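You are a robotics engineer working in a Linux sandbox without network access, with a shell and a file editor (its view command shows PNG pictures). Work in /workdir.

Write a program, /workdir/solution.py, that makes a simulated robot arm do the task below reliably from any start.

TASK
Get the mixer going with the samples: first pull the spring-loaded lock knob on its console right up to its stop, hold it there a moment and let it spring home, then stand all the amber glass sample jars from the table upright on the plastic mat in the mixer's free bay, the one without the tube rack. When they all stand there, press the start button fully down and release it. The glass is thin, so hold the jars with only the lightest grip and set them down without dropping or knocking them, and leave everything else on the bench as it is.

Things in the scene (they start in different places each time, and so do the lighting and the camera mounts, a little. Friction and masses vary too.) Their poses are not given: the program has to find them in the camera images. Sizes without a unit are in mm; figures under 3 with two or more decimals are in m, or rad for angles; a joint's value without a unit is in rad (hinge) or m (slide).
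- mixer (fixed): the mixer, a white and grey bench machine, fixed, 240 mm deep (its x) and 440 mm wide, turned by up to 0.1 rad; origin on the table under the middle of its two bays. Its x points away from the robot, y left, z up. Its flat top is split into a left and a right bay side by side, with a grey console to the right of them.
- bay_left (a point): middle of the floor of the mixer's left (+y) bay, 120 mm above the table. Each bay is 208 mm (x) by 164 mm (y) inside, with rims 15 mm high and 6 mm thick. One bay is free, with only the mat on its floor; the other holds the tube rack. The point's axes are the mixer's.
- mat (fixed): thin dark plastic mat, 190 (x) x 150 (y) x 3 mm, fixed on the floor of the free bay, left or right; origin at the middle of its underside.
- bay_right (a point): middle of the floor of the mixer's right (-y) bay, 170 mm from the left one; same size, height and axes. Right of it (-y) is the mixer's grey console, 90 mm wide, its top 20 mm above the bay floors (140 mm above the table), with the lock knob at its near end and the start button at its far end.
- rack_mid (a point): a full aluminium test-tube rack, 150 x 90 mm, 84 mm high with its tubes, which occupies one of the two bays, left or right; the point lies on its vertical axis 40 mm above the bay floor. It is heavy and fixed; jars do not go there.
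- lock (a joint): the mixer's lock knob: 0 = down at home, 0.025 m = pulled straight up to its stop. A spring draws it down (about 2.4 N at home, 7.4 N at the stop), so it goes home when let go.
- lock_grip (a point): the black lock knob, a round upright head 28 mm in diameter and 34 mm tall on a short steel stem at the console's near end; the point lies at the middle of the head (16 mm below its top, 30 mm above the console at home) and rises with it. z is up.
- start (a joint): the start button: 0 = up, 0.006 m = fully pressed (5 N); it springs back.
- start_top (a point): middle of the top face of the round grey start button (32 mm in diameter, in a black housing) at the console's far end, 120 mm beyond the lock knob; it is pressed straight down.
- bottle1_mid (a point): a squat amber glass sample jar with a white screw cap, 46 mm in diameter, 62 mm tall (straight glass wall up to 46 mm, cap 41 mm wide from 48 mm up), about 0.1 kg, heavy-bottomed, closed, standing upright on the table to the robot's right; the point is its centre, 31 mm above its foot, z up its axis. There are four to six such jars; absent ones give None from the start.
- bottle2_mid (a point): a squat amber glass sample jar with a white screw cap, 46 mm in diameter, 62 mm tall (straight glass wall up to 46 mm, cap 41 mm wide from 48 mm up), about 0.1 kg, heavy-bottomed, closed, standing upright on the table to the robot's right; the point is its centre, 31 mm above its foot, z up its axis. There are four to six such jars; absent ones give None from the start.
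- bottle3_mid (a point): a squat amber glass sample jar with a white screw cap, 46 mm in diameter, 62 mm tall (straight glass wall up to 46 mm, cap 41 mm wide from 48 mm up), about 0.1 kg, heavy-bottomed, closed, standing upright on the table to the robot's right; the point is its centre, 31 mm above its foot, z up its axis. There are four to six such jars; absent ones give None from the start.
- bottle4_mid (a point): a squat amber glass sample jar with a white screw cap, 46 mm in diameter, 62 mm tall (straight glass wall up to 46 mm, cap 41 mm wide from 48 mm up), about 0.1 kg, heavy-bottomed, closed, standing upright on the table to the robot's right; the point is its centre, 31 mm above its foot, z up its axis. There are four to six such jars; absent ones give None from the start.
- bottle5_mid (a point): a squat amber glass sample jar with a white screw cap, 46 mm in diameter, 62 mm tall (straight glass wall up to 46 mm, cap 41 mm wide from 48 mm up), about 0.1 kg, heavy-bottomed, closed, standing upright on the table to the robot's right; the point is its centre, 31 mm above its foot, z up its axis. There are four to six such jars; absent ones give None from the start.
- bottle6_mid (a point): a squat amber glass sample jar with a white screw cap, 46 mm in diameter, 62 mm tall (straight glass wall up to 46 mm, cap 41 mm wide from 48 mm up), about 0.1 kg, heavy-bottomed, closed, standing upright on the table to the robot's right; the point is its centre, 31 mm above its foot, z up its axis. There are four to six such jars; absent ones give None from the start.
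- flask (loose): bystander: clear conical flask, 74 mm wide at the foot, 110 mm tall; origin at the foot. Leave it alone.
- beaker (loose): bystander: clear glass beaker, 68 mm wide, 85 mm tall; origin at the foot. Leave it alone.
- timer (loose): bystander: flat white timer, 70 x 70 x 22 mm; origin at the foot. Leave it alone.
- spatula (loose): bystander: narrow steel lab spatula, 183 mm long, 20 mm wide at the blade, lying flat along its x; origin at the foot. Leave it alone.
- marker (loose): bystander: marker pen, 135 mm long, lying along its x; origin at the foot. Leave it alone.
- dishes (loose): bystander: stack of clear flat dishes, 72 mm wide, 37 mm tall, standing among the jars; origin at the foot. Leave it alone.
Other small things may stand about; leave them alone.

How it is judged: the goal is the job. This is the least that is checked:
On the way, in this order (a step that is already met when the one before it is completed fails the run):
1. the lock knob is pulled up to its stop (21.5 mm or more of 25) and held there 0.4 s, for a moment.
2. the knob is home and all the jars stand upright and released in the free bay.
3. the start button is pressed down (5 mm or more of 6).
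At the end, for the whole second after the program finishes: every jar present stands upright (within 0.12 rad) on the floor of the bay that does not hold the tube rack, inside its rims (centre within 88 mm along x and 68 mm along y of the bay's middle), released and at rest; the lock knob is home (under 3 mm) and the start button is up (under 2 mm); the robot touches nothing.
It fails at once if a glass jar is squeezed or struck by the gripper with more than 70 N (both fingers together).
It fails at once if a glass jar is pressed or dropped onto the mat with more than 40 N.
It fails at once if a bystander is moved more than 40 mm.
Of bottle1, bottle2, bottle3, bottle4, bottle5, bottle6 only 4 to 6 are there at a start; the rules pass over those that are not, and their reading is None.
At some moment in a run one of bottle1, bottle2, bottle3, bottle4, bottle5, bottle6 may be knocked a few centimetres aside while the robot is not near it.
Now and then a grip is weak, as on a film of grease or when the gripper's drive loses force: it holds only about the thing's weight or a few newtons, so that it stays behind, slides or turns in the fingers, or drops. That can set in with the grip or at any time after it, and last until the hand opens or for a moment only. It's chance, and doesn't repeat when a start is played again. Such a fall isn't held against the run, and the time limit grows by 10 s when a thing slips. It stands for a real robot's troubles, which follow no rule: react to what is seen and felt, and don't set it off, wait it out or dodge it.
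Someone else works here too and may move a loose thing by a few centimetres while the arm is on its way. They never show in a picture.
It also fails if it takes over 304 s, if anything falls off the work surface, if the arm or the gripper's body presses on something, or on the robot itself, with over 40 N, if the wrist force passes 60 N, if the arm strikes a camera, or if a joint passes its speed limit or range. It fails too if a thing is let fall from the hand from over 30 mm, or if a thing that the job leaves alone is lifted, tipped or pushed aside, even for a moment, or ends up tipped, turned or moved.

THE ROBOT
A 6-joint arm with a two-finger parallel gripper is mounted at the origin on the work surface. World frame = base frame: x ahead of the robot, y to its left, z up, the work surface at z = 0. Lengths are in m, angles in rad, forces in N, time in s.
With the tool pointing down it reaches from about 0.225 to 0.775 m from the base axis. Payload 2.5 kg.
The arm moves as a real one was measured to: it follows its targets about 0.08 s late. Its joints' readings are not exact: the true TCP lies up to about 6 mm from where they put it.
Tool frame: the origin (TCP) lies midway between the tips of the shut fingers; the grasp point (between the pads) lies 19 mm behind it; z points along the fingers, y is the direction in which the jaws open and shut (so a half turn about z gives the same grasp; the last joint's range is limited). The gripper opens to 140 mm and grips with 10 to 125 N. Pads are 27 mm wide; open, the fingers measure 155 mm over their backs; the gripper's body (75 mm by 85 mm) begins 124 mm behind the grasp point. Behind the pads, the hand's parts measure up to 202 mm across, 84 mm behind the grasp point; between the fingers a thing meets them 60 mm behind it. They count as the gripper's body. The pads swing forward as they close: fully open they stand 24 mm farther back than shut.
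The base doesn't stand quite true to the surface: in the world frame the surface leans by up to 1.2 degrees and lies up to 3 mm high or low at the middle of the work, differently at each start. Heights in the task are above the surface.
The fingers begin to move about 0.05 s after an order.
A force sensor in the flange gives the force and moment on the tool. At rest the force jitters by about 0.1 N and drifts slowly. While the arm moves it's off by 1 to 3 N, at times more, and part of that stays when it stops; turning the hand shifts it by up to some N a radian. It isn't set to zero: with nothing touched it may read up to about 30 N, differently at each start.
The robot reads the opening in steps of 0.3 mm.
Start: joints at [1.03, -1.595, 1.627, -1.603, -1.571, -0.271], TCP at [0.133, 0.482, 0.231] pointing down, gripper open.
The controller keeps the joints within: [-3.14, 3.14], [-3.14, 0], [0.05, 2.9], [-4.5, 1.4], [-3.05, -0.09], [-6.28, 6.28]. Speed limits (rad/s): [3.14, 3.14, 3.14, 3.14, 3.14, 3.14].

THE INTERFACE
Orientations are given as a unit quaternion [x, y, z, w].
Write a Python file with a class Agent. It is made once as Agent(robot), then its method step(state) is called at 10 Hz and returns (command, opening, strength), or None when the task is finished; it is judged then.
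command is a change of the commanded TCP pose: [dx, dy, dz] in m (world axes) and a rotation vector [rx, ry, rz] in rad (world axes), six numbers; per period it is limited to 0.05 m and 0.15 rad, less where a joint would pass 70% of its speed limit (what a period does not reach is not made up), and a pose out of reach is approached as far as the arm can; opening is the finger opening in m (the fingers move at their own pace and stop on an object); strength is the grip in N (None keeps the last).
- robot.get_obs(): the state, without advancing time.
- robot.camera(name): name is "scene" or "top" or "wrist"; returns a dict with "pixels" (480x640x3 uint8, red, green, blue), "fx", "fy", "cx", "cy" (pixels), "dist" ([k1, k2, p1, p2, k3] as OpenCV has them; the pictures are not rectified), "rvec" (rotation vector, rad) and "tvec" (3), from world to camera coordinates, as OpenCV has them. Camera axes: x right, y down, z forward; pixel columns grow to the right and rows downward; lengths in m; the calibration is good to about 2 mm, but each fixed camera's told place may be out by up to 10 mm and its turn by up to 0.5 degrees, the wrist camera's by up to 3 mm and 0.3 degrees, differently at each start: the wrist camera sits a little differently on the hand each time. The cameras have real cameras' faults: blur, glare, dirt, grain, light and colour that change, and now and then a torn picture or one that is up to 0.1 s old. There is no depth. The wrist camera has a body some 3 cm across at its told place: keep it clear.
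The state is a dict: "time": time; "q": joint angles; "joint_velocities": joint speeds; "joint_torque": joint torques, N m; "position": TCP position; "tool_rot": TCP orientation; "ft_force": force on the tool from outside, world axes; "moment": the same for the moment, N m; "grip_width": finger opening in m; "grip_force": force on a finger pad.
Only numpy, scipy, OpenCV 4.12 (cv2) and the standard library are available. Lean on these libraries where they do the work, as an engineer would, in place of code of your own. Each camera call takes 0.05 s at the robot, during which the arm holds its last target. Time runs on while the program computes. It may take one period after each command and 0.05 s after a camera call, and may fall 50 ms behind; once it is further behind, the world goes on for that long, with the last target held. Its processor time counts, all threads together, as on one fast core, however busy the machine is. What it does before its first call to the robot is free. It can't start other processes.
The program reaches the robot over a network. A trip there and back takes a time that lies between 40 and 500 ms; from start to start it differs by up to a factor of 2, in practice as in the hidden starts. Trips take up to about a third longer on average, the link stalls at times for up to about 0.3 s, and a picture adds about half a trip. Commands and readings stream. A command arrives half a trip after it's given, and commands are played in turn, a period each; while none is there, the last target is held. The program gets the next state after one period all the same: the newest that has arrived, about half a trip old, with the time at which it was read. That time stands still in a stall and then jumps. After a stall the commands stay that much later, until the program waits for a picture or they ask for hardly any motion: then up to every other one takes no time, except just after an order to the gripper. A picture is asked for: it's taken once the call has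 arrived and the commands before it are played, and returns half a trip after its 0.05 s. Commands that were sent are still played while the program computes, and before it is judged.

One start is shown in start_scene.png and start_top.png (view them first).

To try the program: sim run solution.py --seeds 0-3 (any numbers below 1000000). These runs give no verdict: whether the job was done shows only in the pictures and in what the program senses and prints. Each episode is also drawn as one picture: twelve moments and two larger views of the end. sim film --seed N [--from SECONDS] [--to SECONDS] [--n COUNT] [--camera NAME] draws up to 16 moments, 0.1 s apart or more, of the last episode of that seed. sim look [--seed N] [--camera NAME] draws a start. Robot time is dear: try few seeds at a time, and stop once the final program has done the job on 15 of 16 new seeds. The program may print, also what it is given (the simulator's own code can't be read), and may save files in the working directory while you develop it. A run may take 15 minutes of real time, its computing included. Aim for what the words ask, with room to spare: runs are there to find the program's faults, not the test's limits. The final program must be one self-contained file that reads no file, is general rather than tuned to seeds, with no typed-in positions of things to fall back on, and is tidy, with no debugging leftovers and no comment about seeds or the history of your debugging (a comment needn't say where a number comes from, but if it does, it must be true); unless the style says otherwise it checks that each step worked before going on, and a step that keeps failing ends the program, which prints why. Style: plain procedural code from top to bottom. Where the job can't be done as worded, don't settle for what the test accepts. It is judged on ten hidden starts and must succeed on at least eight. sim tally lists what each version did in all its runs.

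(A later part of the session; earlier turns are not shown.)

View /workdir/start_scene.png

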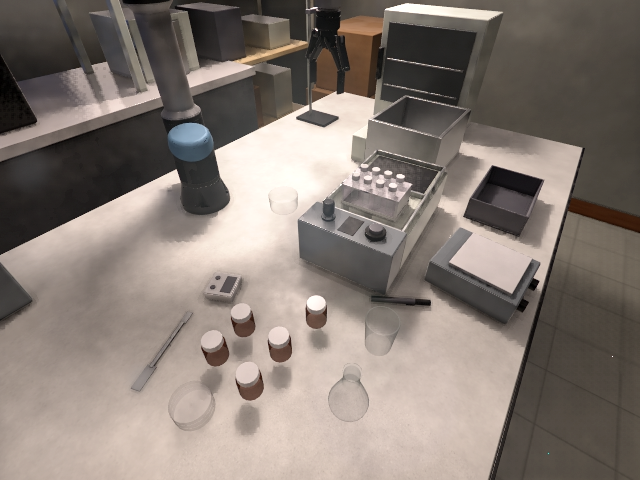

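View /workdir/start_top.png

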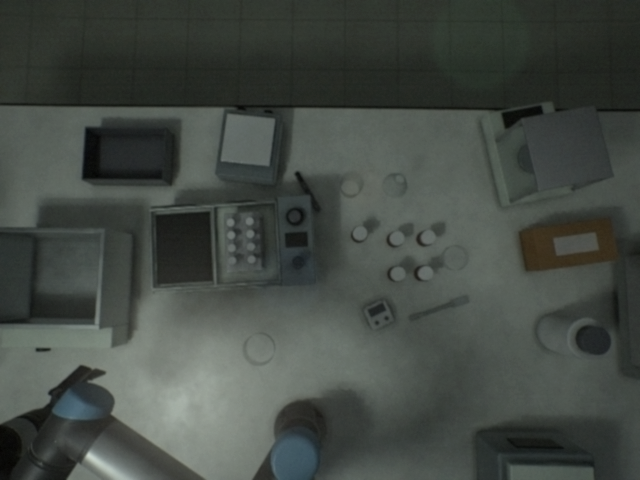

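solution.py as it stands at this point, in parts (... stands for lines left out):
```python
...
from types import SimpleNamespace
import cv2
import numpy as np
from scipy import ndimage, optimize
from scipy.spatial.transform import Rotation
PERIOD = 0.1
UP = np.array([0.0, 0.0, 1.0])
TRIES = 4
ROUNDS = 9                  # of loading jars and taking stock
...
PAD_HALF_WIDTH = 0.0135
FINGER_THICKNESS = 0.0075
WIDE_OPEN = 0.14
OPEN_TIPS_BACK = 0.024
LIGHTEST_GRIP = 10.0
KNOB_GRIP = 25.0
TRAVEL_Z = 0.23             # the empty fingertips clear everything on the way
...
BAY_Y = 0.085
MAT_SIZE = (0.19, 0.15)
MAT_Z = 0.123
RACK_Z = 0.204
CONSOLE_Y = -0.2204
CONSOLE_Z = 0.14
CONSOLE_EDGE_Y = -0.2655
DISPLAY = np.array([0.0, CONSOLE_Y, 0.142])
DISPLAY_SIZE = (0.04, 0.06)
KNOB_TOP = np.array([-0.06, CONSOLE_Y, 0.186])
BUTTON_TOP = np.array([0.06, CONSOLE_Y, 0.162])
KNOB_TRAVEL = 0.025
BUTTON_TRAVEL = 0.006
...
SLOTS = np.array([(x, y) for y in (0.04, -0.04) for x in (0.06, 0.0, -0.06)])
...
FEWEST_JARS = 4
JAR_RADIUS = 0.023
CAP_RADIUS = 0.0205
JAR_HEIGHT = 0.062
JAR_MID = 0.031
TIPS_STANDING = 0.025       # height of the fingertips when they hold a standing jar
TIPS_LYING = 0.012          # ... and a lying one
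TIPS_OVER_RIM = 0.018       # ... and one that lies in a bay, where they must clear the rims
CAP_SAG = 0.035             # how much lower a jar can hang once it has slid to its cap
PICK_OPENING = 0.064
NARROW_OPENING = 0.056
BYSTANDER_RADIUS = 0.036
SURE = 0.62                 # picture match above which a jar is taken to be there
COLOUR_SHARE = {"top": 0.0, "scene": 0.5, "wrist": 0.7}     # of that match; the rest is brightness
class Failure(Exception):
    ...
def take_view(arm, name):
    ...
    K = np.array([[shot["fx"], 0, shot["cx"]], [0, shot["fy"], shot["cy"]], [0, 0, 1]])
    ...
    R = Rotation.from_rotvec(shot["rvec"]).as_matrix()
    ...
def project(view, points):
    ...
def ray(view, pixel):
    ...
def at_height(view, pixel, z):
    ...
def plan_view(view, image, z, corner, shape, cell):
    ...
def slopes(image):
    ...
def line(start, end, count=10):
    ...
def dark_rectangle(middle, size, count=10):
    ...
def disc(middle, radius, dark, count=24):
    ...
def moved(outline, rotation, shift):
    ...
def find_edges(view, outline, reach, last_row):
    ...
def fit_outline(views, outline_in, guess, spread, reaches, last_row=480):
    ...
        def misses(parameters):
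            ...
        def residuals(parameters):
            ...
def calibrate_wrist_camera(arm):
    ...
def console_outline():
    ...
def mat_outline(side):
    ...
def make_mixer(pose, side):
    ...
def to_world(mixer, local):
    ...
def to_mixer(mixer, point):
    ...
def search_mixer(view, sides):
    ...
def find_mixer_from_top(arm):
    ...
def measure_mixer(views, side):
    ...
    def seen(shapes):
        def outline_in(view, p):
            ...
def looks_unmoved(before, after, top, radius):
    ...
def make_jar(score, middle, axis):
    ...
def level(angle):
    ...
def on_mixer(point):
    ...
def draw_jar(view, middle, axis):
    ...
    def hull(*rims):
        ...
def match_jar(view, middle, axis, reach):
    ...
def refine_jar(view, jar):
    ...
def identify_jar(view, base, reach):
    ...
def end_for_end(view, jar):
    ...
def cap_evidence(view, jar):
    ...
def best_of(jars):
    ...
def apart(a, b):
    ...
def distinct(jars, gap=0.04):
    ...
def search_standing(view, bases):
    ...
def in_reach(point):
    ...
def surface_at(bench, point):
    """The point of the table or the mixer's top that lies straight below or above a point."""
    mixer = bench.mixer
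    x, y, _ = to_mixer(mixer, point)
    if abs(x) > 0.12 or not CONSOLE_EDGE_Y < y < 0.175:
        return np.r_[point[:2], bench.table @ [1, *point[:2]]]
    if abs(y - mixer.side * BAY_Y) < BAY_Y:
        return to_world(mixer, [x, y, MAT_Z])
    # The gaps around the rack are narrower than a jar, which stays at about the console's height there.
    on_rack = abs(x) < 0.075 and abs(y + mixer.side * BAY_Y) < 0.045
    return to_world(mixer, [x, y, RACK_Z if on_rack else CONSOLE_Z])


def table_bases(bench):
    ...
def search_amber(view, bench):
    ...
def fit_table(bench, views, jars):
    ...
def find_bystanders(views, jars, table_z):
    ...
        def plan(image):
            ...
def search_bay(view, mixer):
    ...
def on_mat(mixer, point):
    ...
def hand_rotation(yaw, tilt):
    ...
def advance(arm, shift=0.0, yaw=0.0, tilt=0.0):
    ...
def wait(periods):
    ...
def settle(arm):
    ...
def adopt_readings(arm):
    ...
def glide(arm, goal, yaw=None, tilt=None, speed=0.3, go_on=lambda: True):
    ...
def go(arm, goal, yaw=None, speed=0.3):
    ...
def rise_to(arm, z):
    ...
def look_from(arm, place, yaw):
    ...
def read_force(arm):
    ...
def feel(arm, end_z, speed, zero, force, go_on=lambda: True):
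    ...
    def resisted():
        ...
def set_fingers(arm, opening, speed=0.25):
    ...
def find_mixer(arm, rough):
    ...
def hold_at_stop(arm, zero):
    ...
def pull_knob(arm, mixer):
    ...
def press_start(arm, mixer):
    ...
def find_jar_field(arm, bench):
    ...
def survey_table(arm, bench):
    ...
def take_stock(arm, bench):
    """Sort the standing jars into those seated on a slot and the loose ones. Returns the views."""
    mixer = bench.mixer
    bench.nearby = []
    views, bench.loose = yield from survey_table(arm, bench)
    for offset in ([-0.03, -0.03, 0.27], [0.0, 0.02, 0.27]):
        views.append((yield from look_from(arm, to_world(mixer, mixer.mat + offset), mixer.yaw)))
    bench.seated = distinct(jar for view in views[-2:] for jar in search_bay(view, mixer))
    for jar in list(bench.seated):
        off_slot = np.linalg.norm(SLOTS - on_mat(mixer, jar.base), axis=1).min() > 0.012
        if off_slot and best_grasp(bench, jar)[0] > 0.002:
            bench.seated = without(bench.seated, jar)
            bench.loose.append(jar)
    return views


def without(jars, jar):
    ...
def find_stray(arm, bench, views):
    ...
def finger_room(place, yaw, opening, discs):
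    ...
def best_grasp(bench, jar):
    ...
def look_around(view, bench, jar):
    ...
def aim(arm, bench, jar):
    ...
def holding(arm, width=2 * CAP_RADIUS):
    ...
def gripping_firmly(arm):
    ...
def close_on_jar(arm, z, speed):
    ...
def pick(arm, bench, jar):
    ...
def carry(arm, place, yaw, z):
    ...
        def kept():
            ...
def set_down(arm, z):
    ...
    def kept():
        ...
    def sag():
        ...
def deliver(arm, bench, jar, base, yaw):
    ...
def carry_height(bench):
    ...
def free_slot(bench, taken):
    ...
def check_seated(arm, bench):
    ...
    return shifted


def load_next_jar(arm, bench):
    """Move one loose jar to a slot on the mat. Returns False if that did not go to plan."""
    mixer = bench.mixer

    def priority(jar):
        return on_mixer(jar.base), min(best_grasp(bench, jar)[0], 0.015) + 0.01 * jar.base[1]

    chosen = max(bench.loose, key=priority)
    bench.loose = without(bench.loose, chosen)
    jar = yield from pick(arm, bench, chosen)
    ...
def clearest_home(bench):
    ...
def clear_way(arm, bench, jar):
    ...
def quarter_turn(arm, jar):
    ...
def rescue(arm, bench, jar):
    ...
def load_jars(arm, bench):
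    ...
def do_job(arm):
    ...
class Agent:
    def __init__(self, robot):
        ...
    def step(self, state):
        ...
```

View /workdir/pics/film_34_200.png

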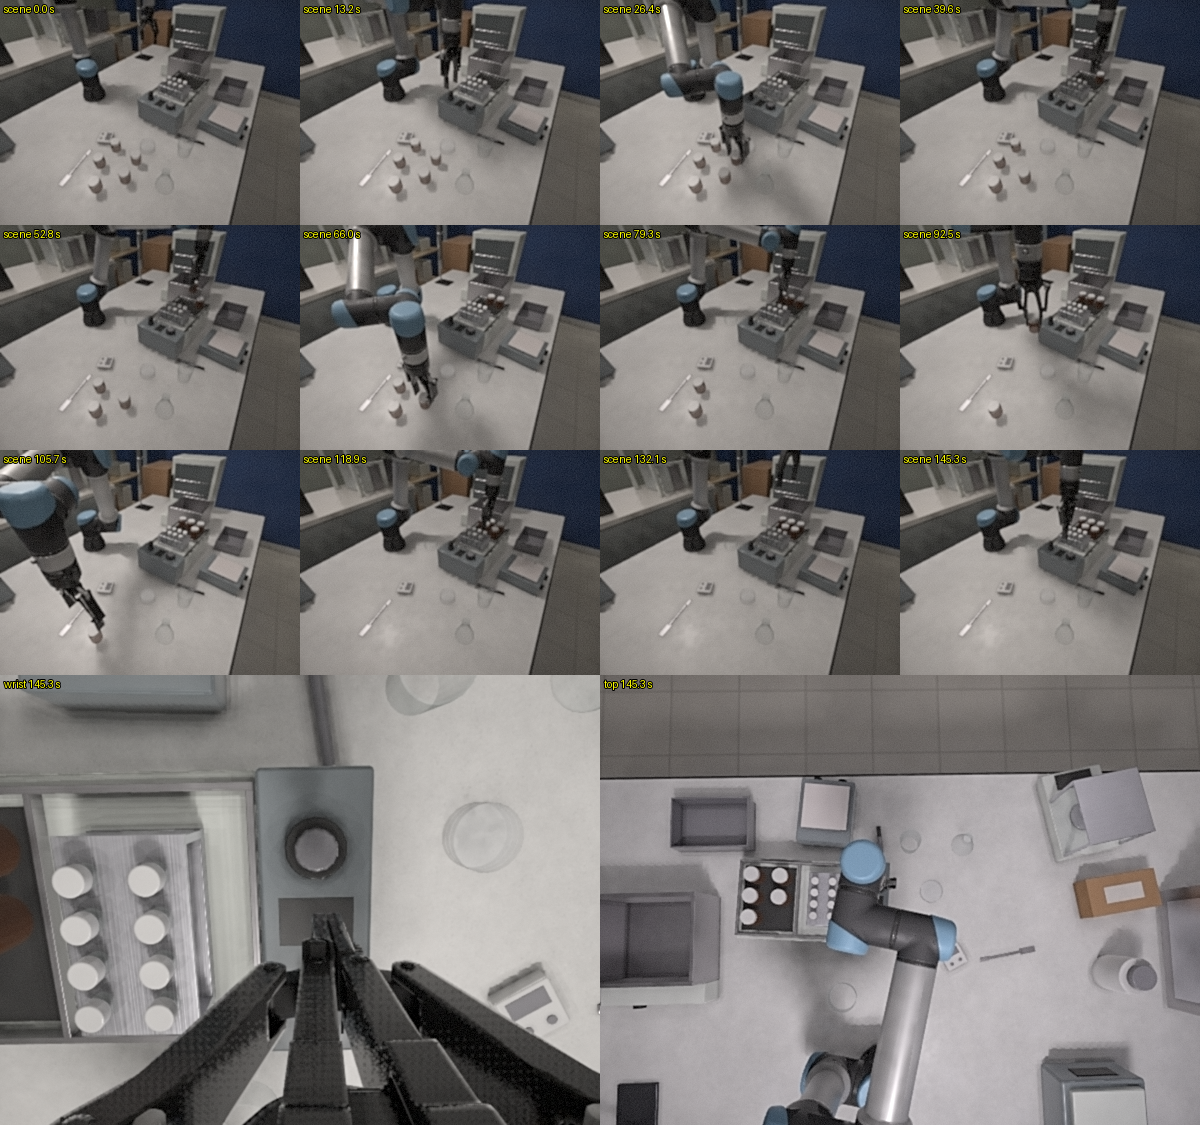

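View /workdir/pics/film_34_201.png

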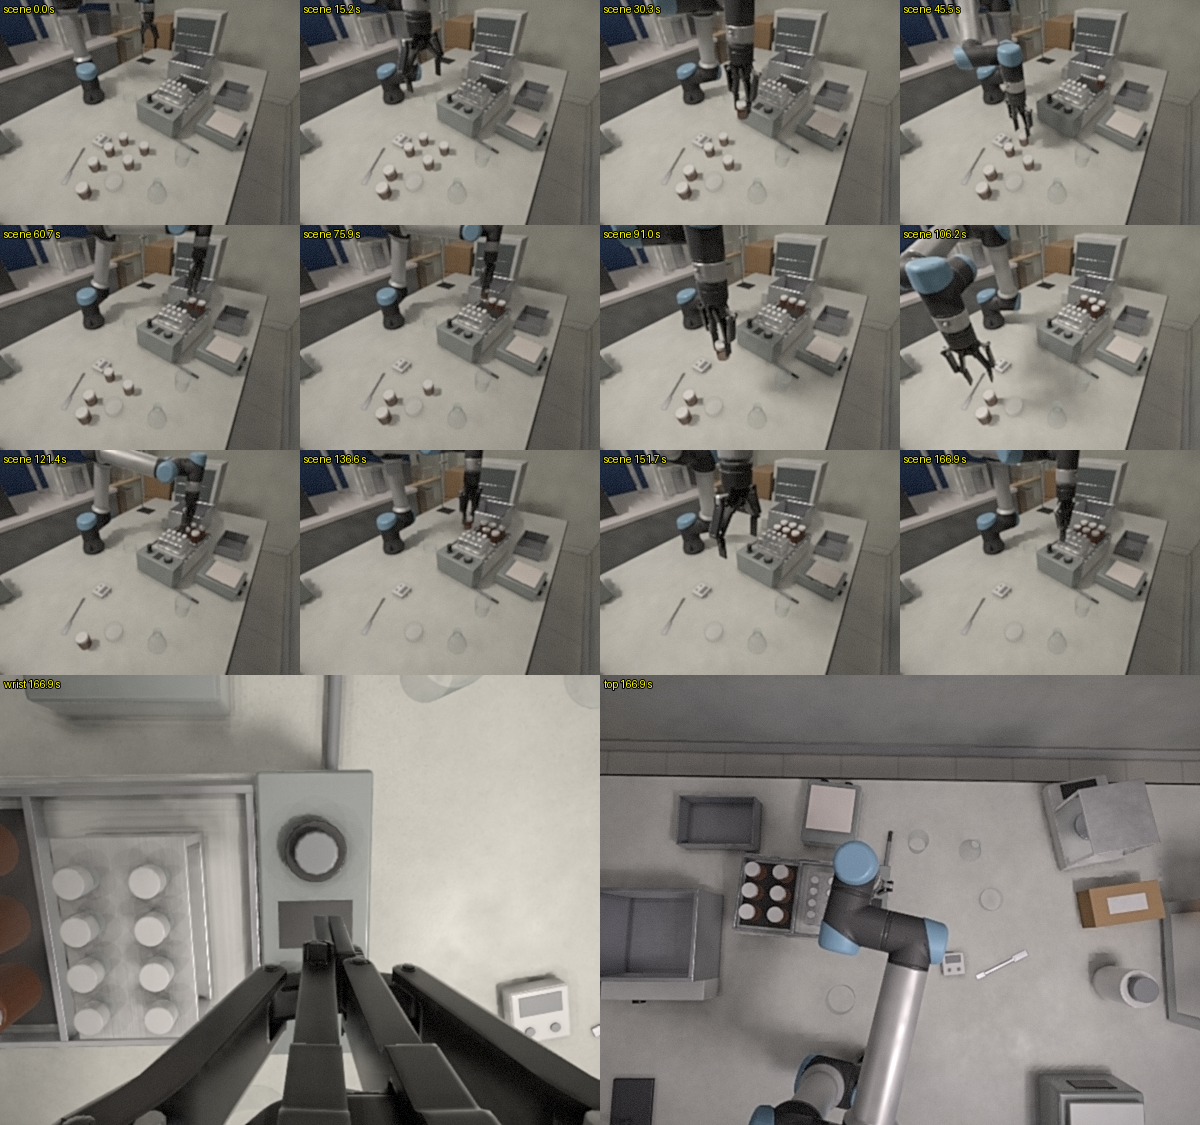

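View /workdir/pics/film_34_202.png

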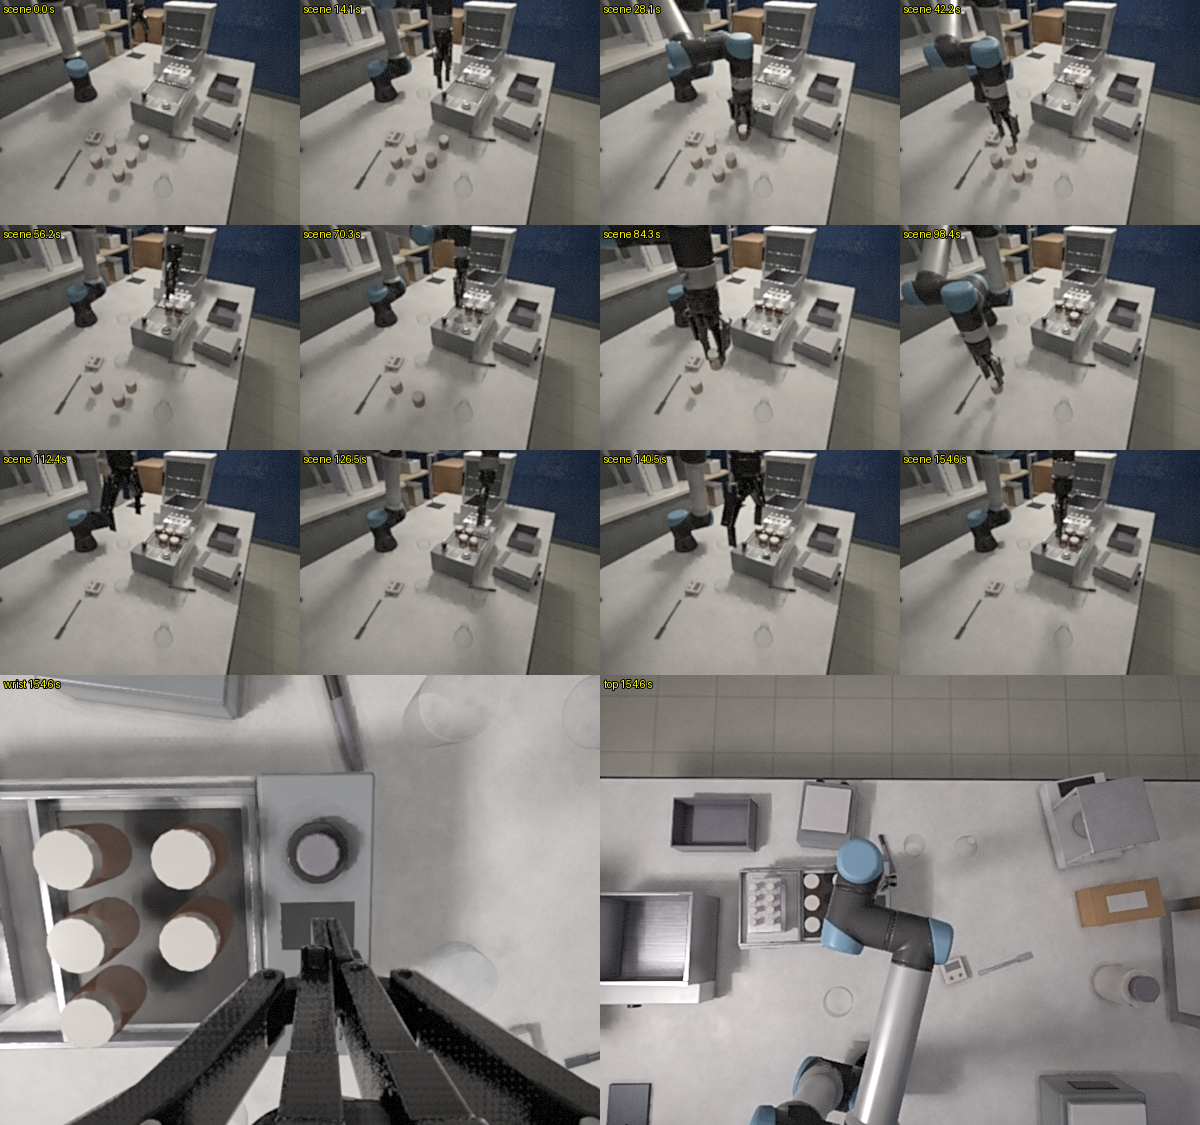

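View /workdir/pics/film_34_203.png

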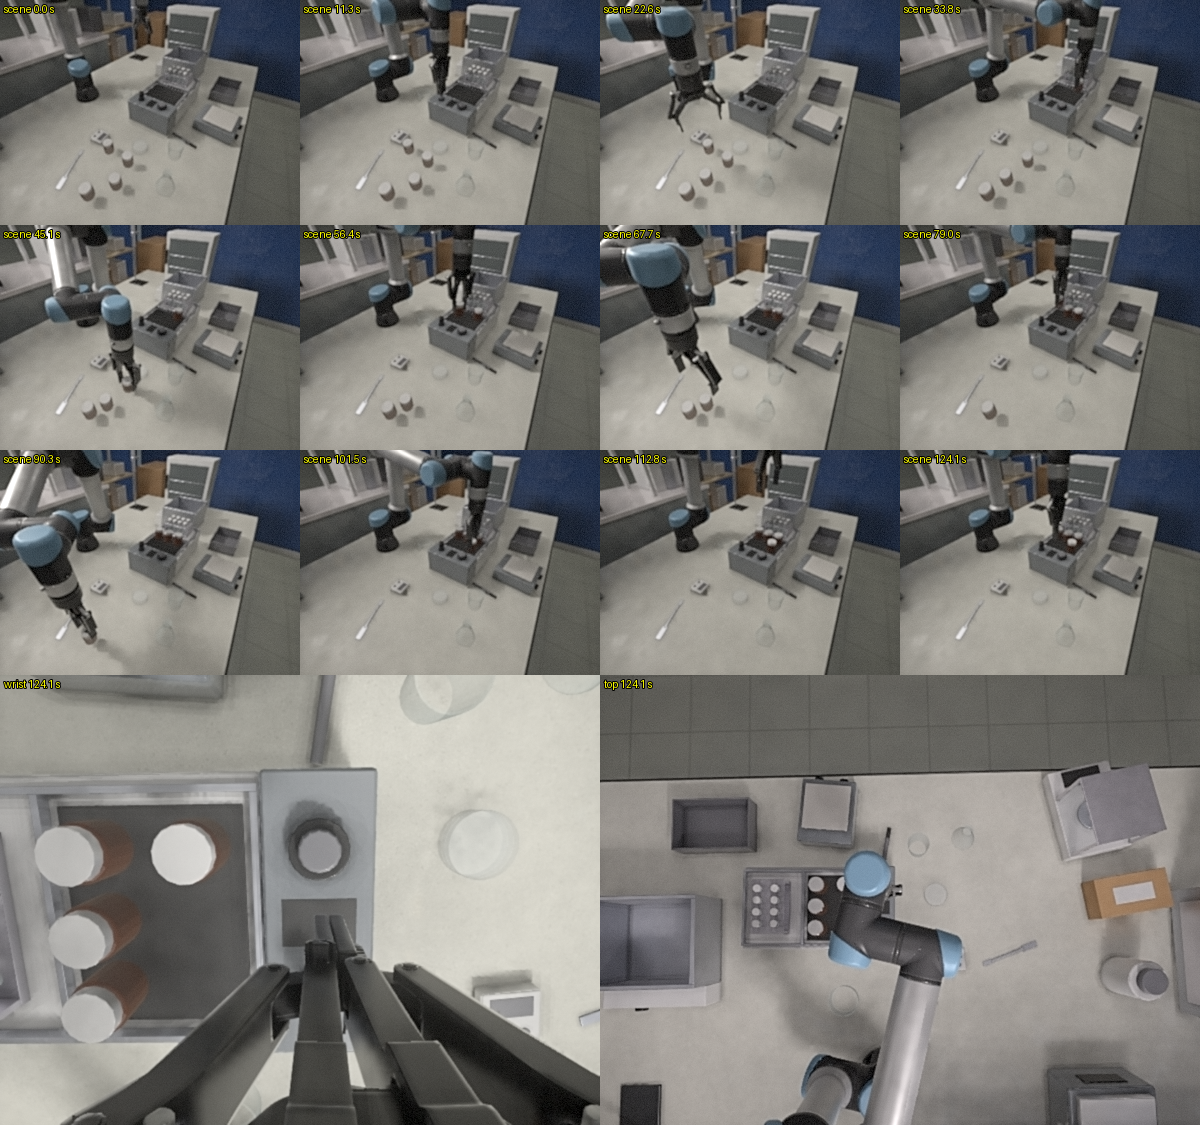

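```bash
cd /workdir && python3 - <<'E'
s=open('dbg.py').read()
a='''    mixer = bench.mixer

    def priority'''
assert s.count(a)==1
open('dbg.py','w').write(s.replace(a,'    def priority'))
E
grep -v '"DBG' dbg.py > solution.py; python3 -m pyflakes solution.py; sim run solution.py --seeds 204-207; sim tally | tail -3
```

```text
seed 204: ran (191.19 s, 4.51 s of it while the program computed)
  peaks (forces smoothed over 0.04 s; joint_speed as a share of its limit): {'wrist_N': 18.08, 'joint_speed': 0.42}; upsets: ['bottle1 knocked at 23.8 s']
  printed:
    A jar slipped out of the fingers.
    Done: lock pulled, 6 jars on the mat, start pressed.
seed 205: ran (146.75 s, 2.83 s of it while the program computed)
  peaks (forces smoothed over 0.04 s; joint_speed as a share of its limit): {'wrist_N': 17.88, 'joint_speed': 0.38}; upsets: ['bottle1 knocked at 13.4 s', 'bottle1 was moved 21 mm at 23.7 s']
  printed:
    Done: lock pulled, 5 jars on the mat, start pressed.
seed 206: ran (193.17 s, 4.54 s of it while the program computed)
  peaks (forces smoothed over 0.04 s; joint_speed as a share of its limit): {'wrist_N': 19.86, 'joint_speed': 0.4}; upsets: ['bottle4 knocked at 59.9 s', 'bottle1 was moved 22 mm at 61.2 s']
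  printed:
    A jar slipped out of the fingers.
    Done: lock pulled, 6 jars on the mat, start pressed.
seed 207: ran (201.12 s, 5.55 s of it while the program computed)
  peaks (forces smoothed over 0.04 s; joint_speed as a share of its limit): {'wrist_N': 20.87, 'joint_speed': 0.39}; upsets: ['bottle1 was moved 16 mm at 25.7 s', 'bottle4 knocked at 46.0 s']
  printed:
    Done: lock pulled, 6 jars on the mat, start pressed.
seed 204 drawn, picture: /workdir/pics/film_38_204.png
seed 205 drawn, picture: /workdir/pics/film_38_205.png
seed 206 drawn, picture: /workdir/pics/film_38_206.png
seed 207 drawn, picture: /workdir/pics/film_38_207.png
4 run
version 13, dev2.py: 2 runs, on seeds 101,104; peak wrist force 24 N, highest fall 53 mm, largest shift of a thing to be left alone 0 mm
version 14, solution.py: 4 runs, on seeds 200-203; peak wrist force 21 N, highest fall 0 mm, largest shift of a thing to be left alone 0 mm
version 15, solution.py as it stands: 4 runs, on seeds 204-207; peak wrist force 21 N, highest fall 1 mm, largest shift of a thing to be left alone 2 mm
```

View /workdir/pics/film_38_204.png

View /workdir/pics/film_38_205.png

View /workdir/pics/film_38_206.png

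View /workdir/pics/film_38_207.png

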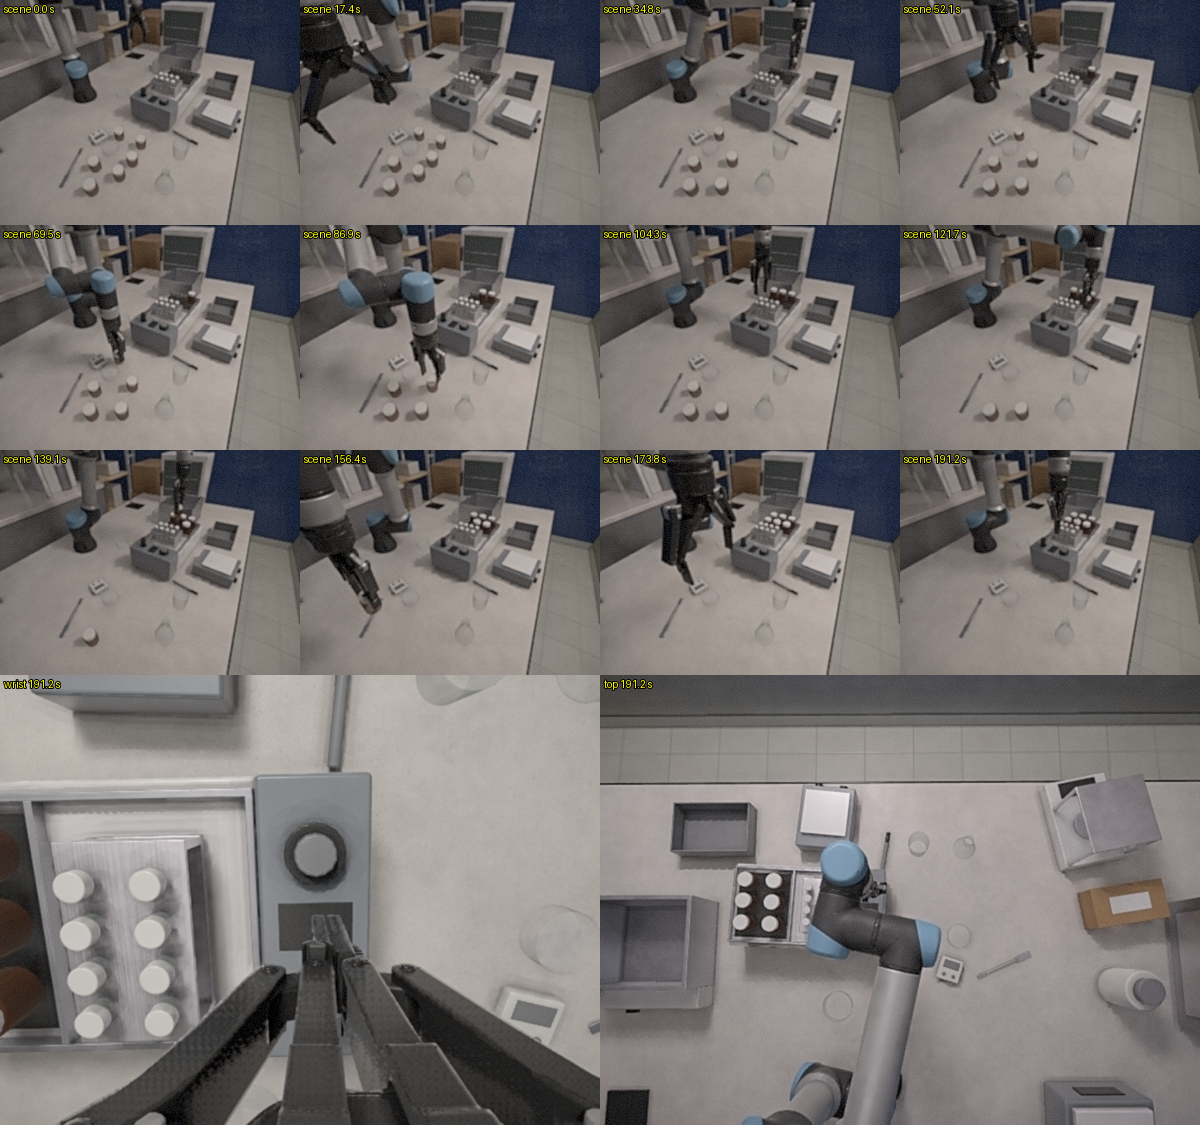

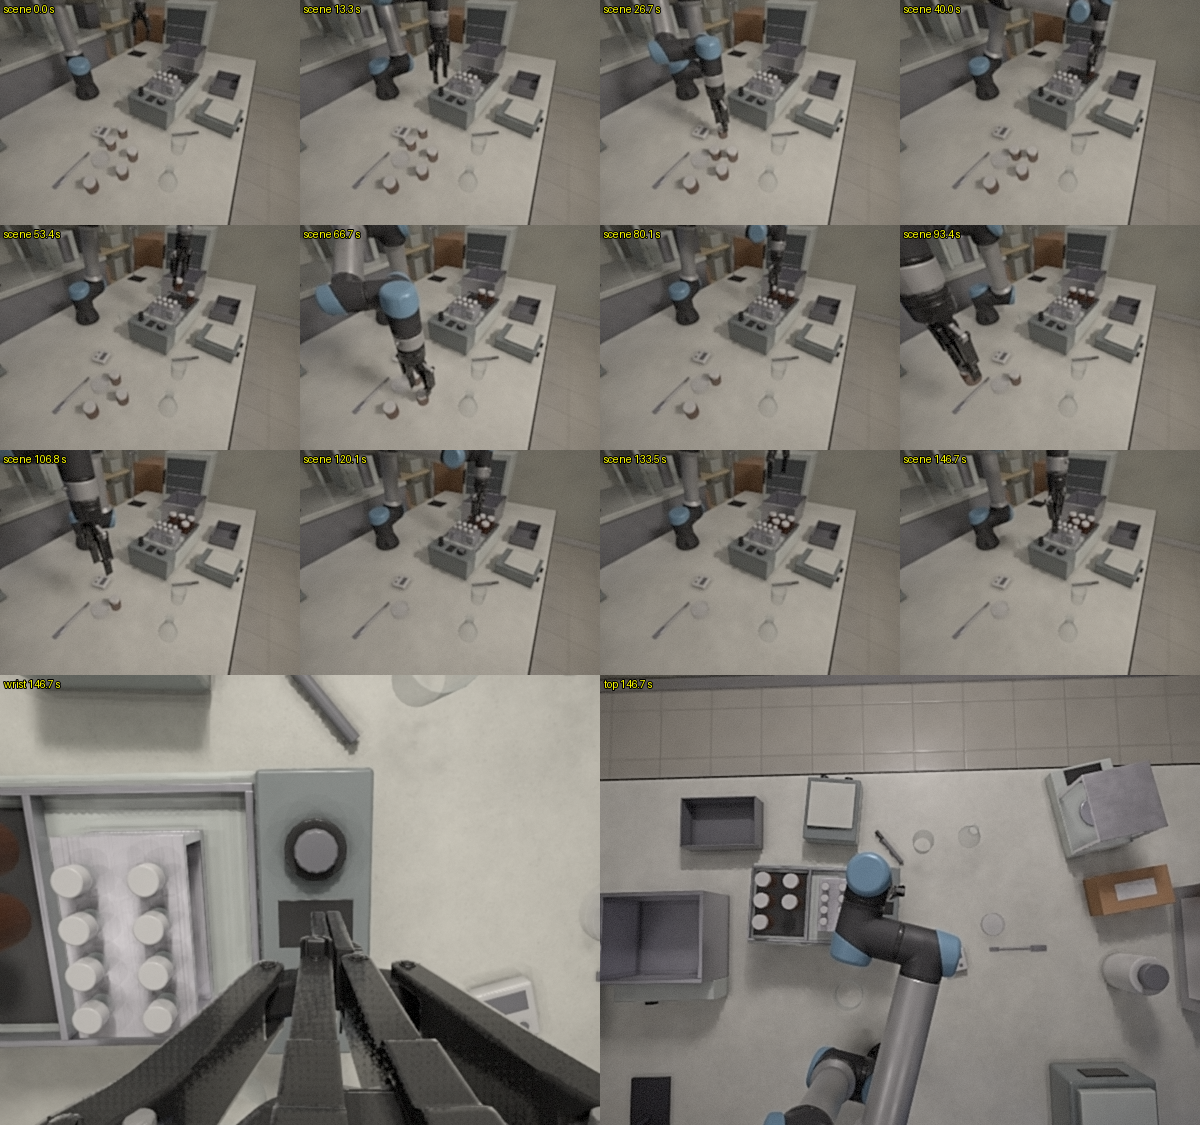

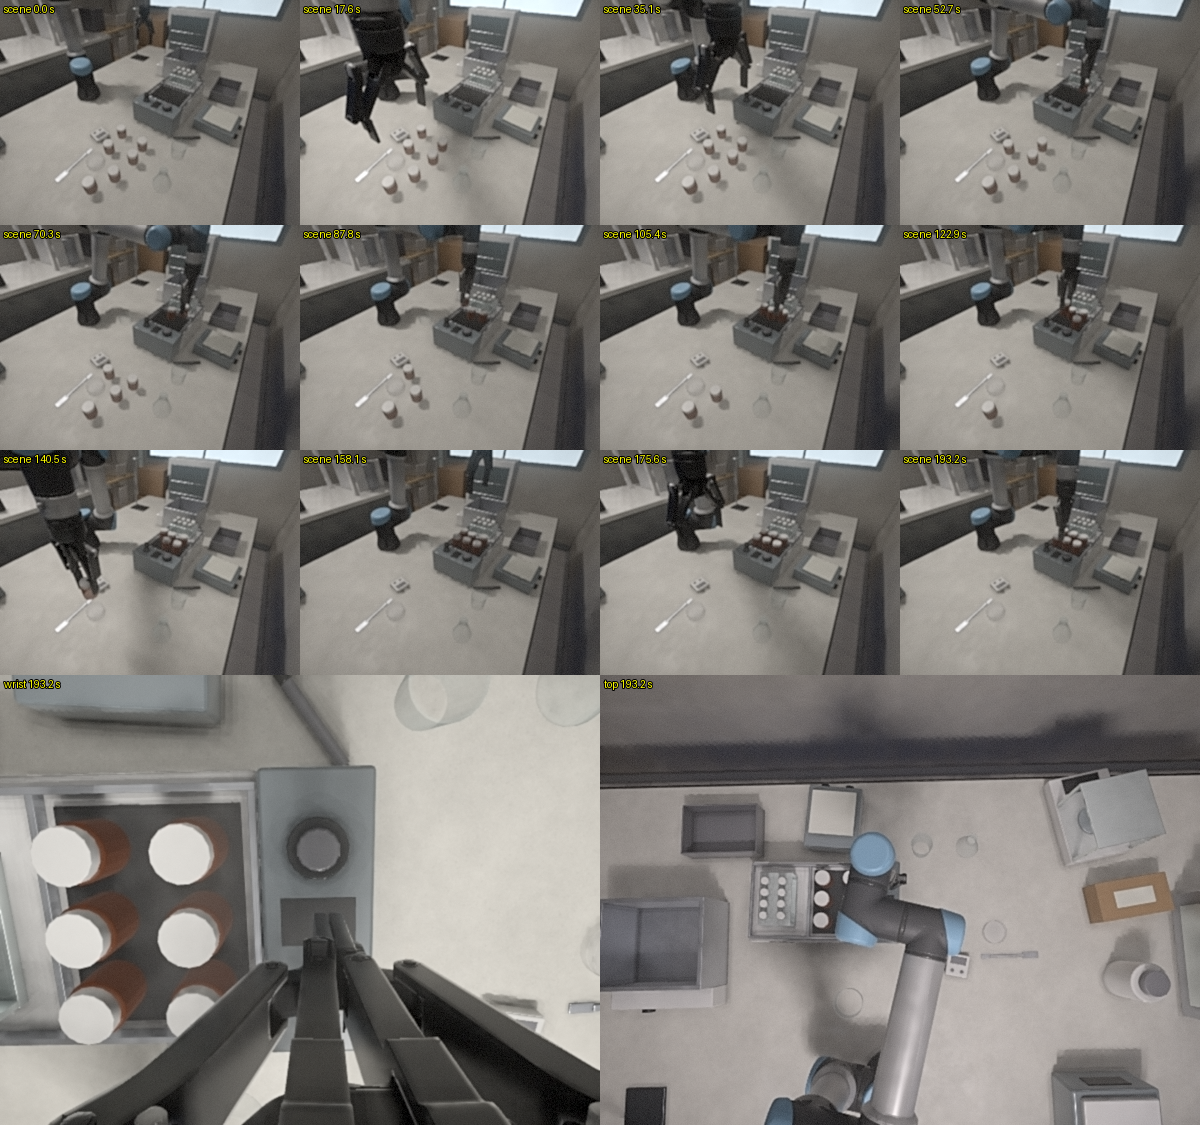

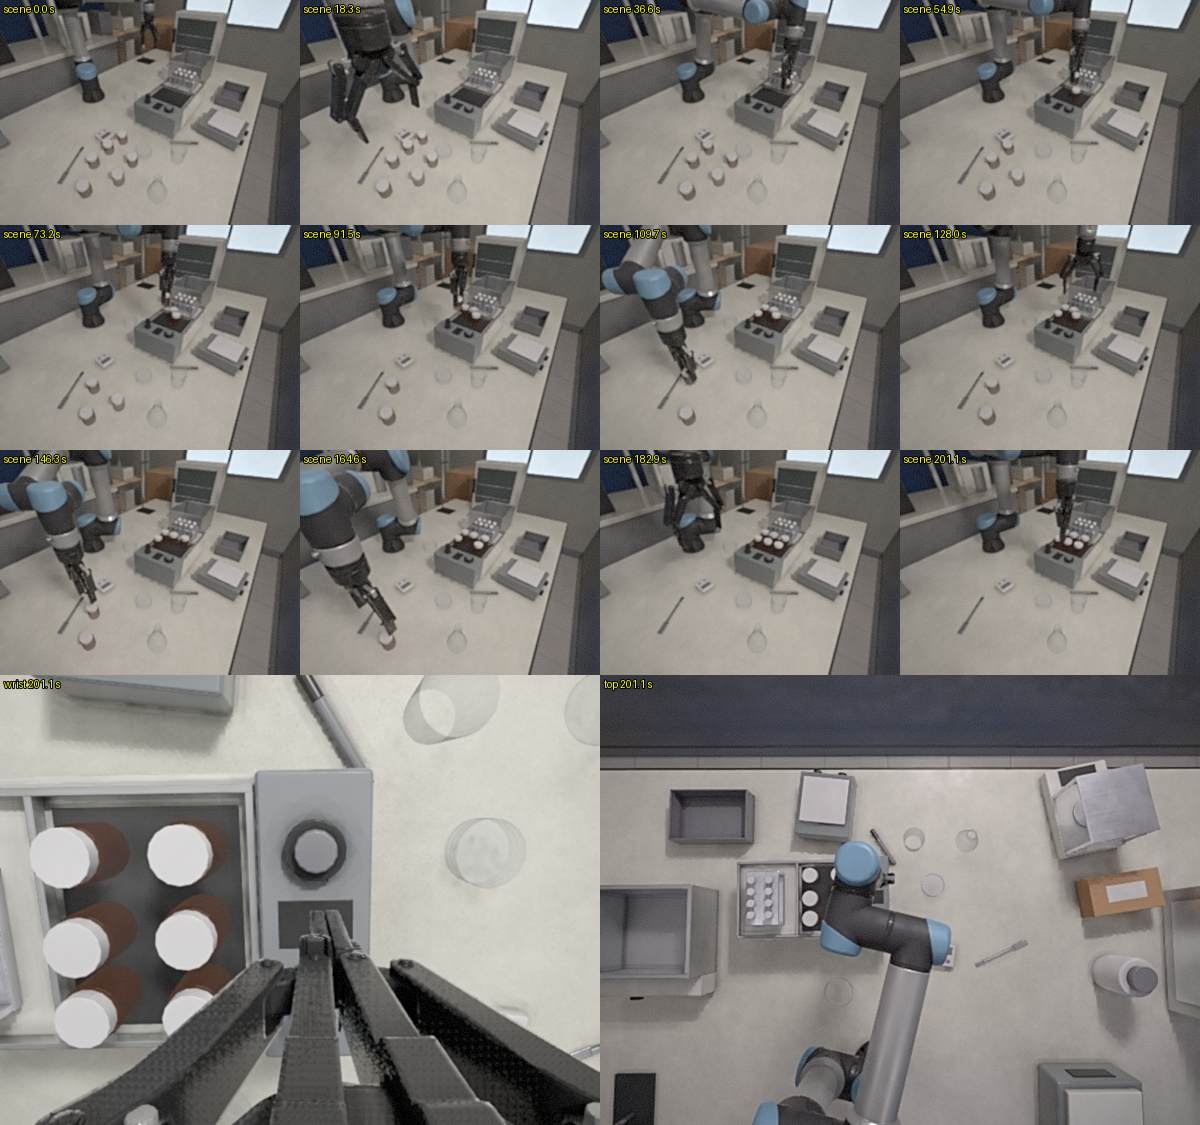

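```bash
cd /workdir && sim film --seed 205 --from 106.5 --to 118 --n 16 --camera wrist; sim film --seed 205 --from 12 --to 30 --n 16 --camera top
```

```text
picture: /workdir/pics/part_6_205.png
picture: /workdir/pics/part_7_205.png
```

View /workdir/pics/part_6_205.png

View /workdir/pics/part_7_205.png

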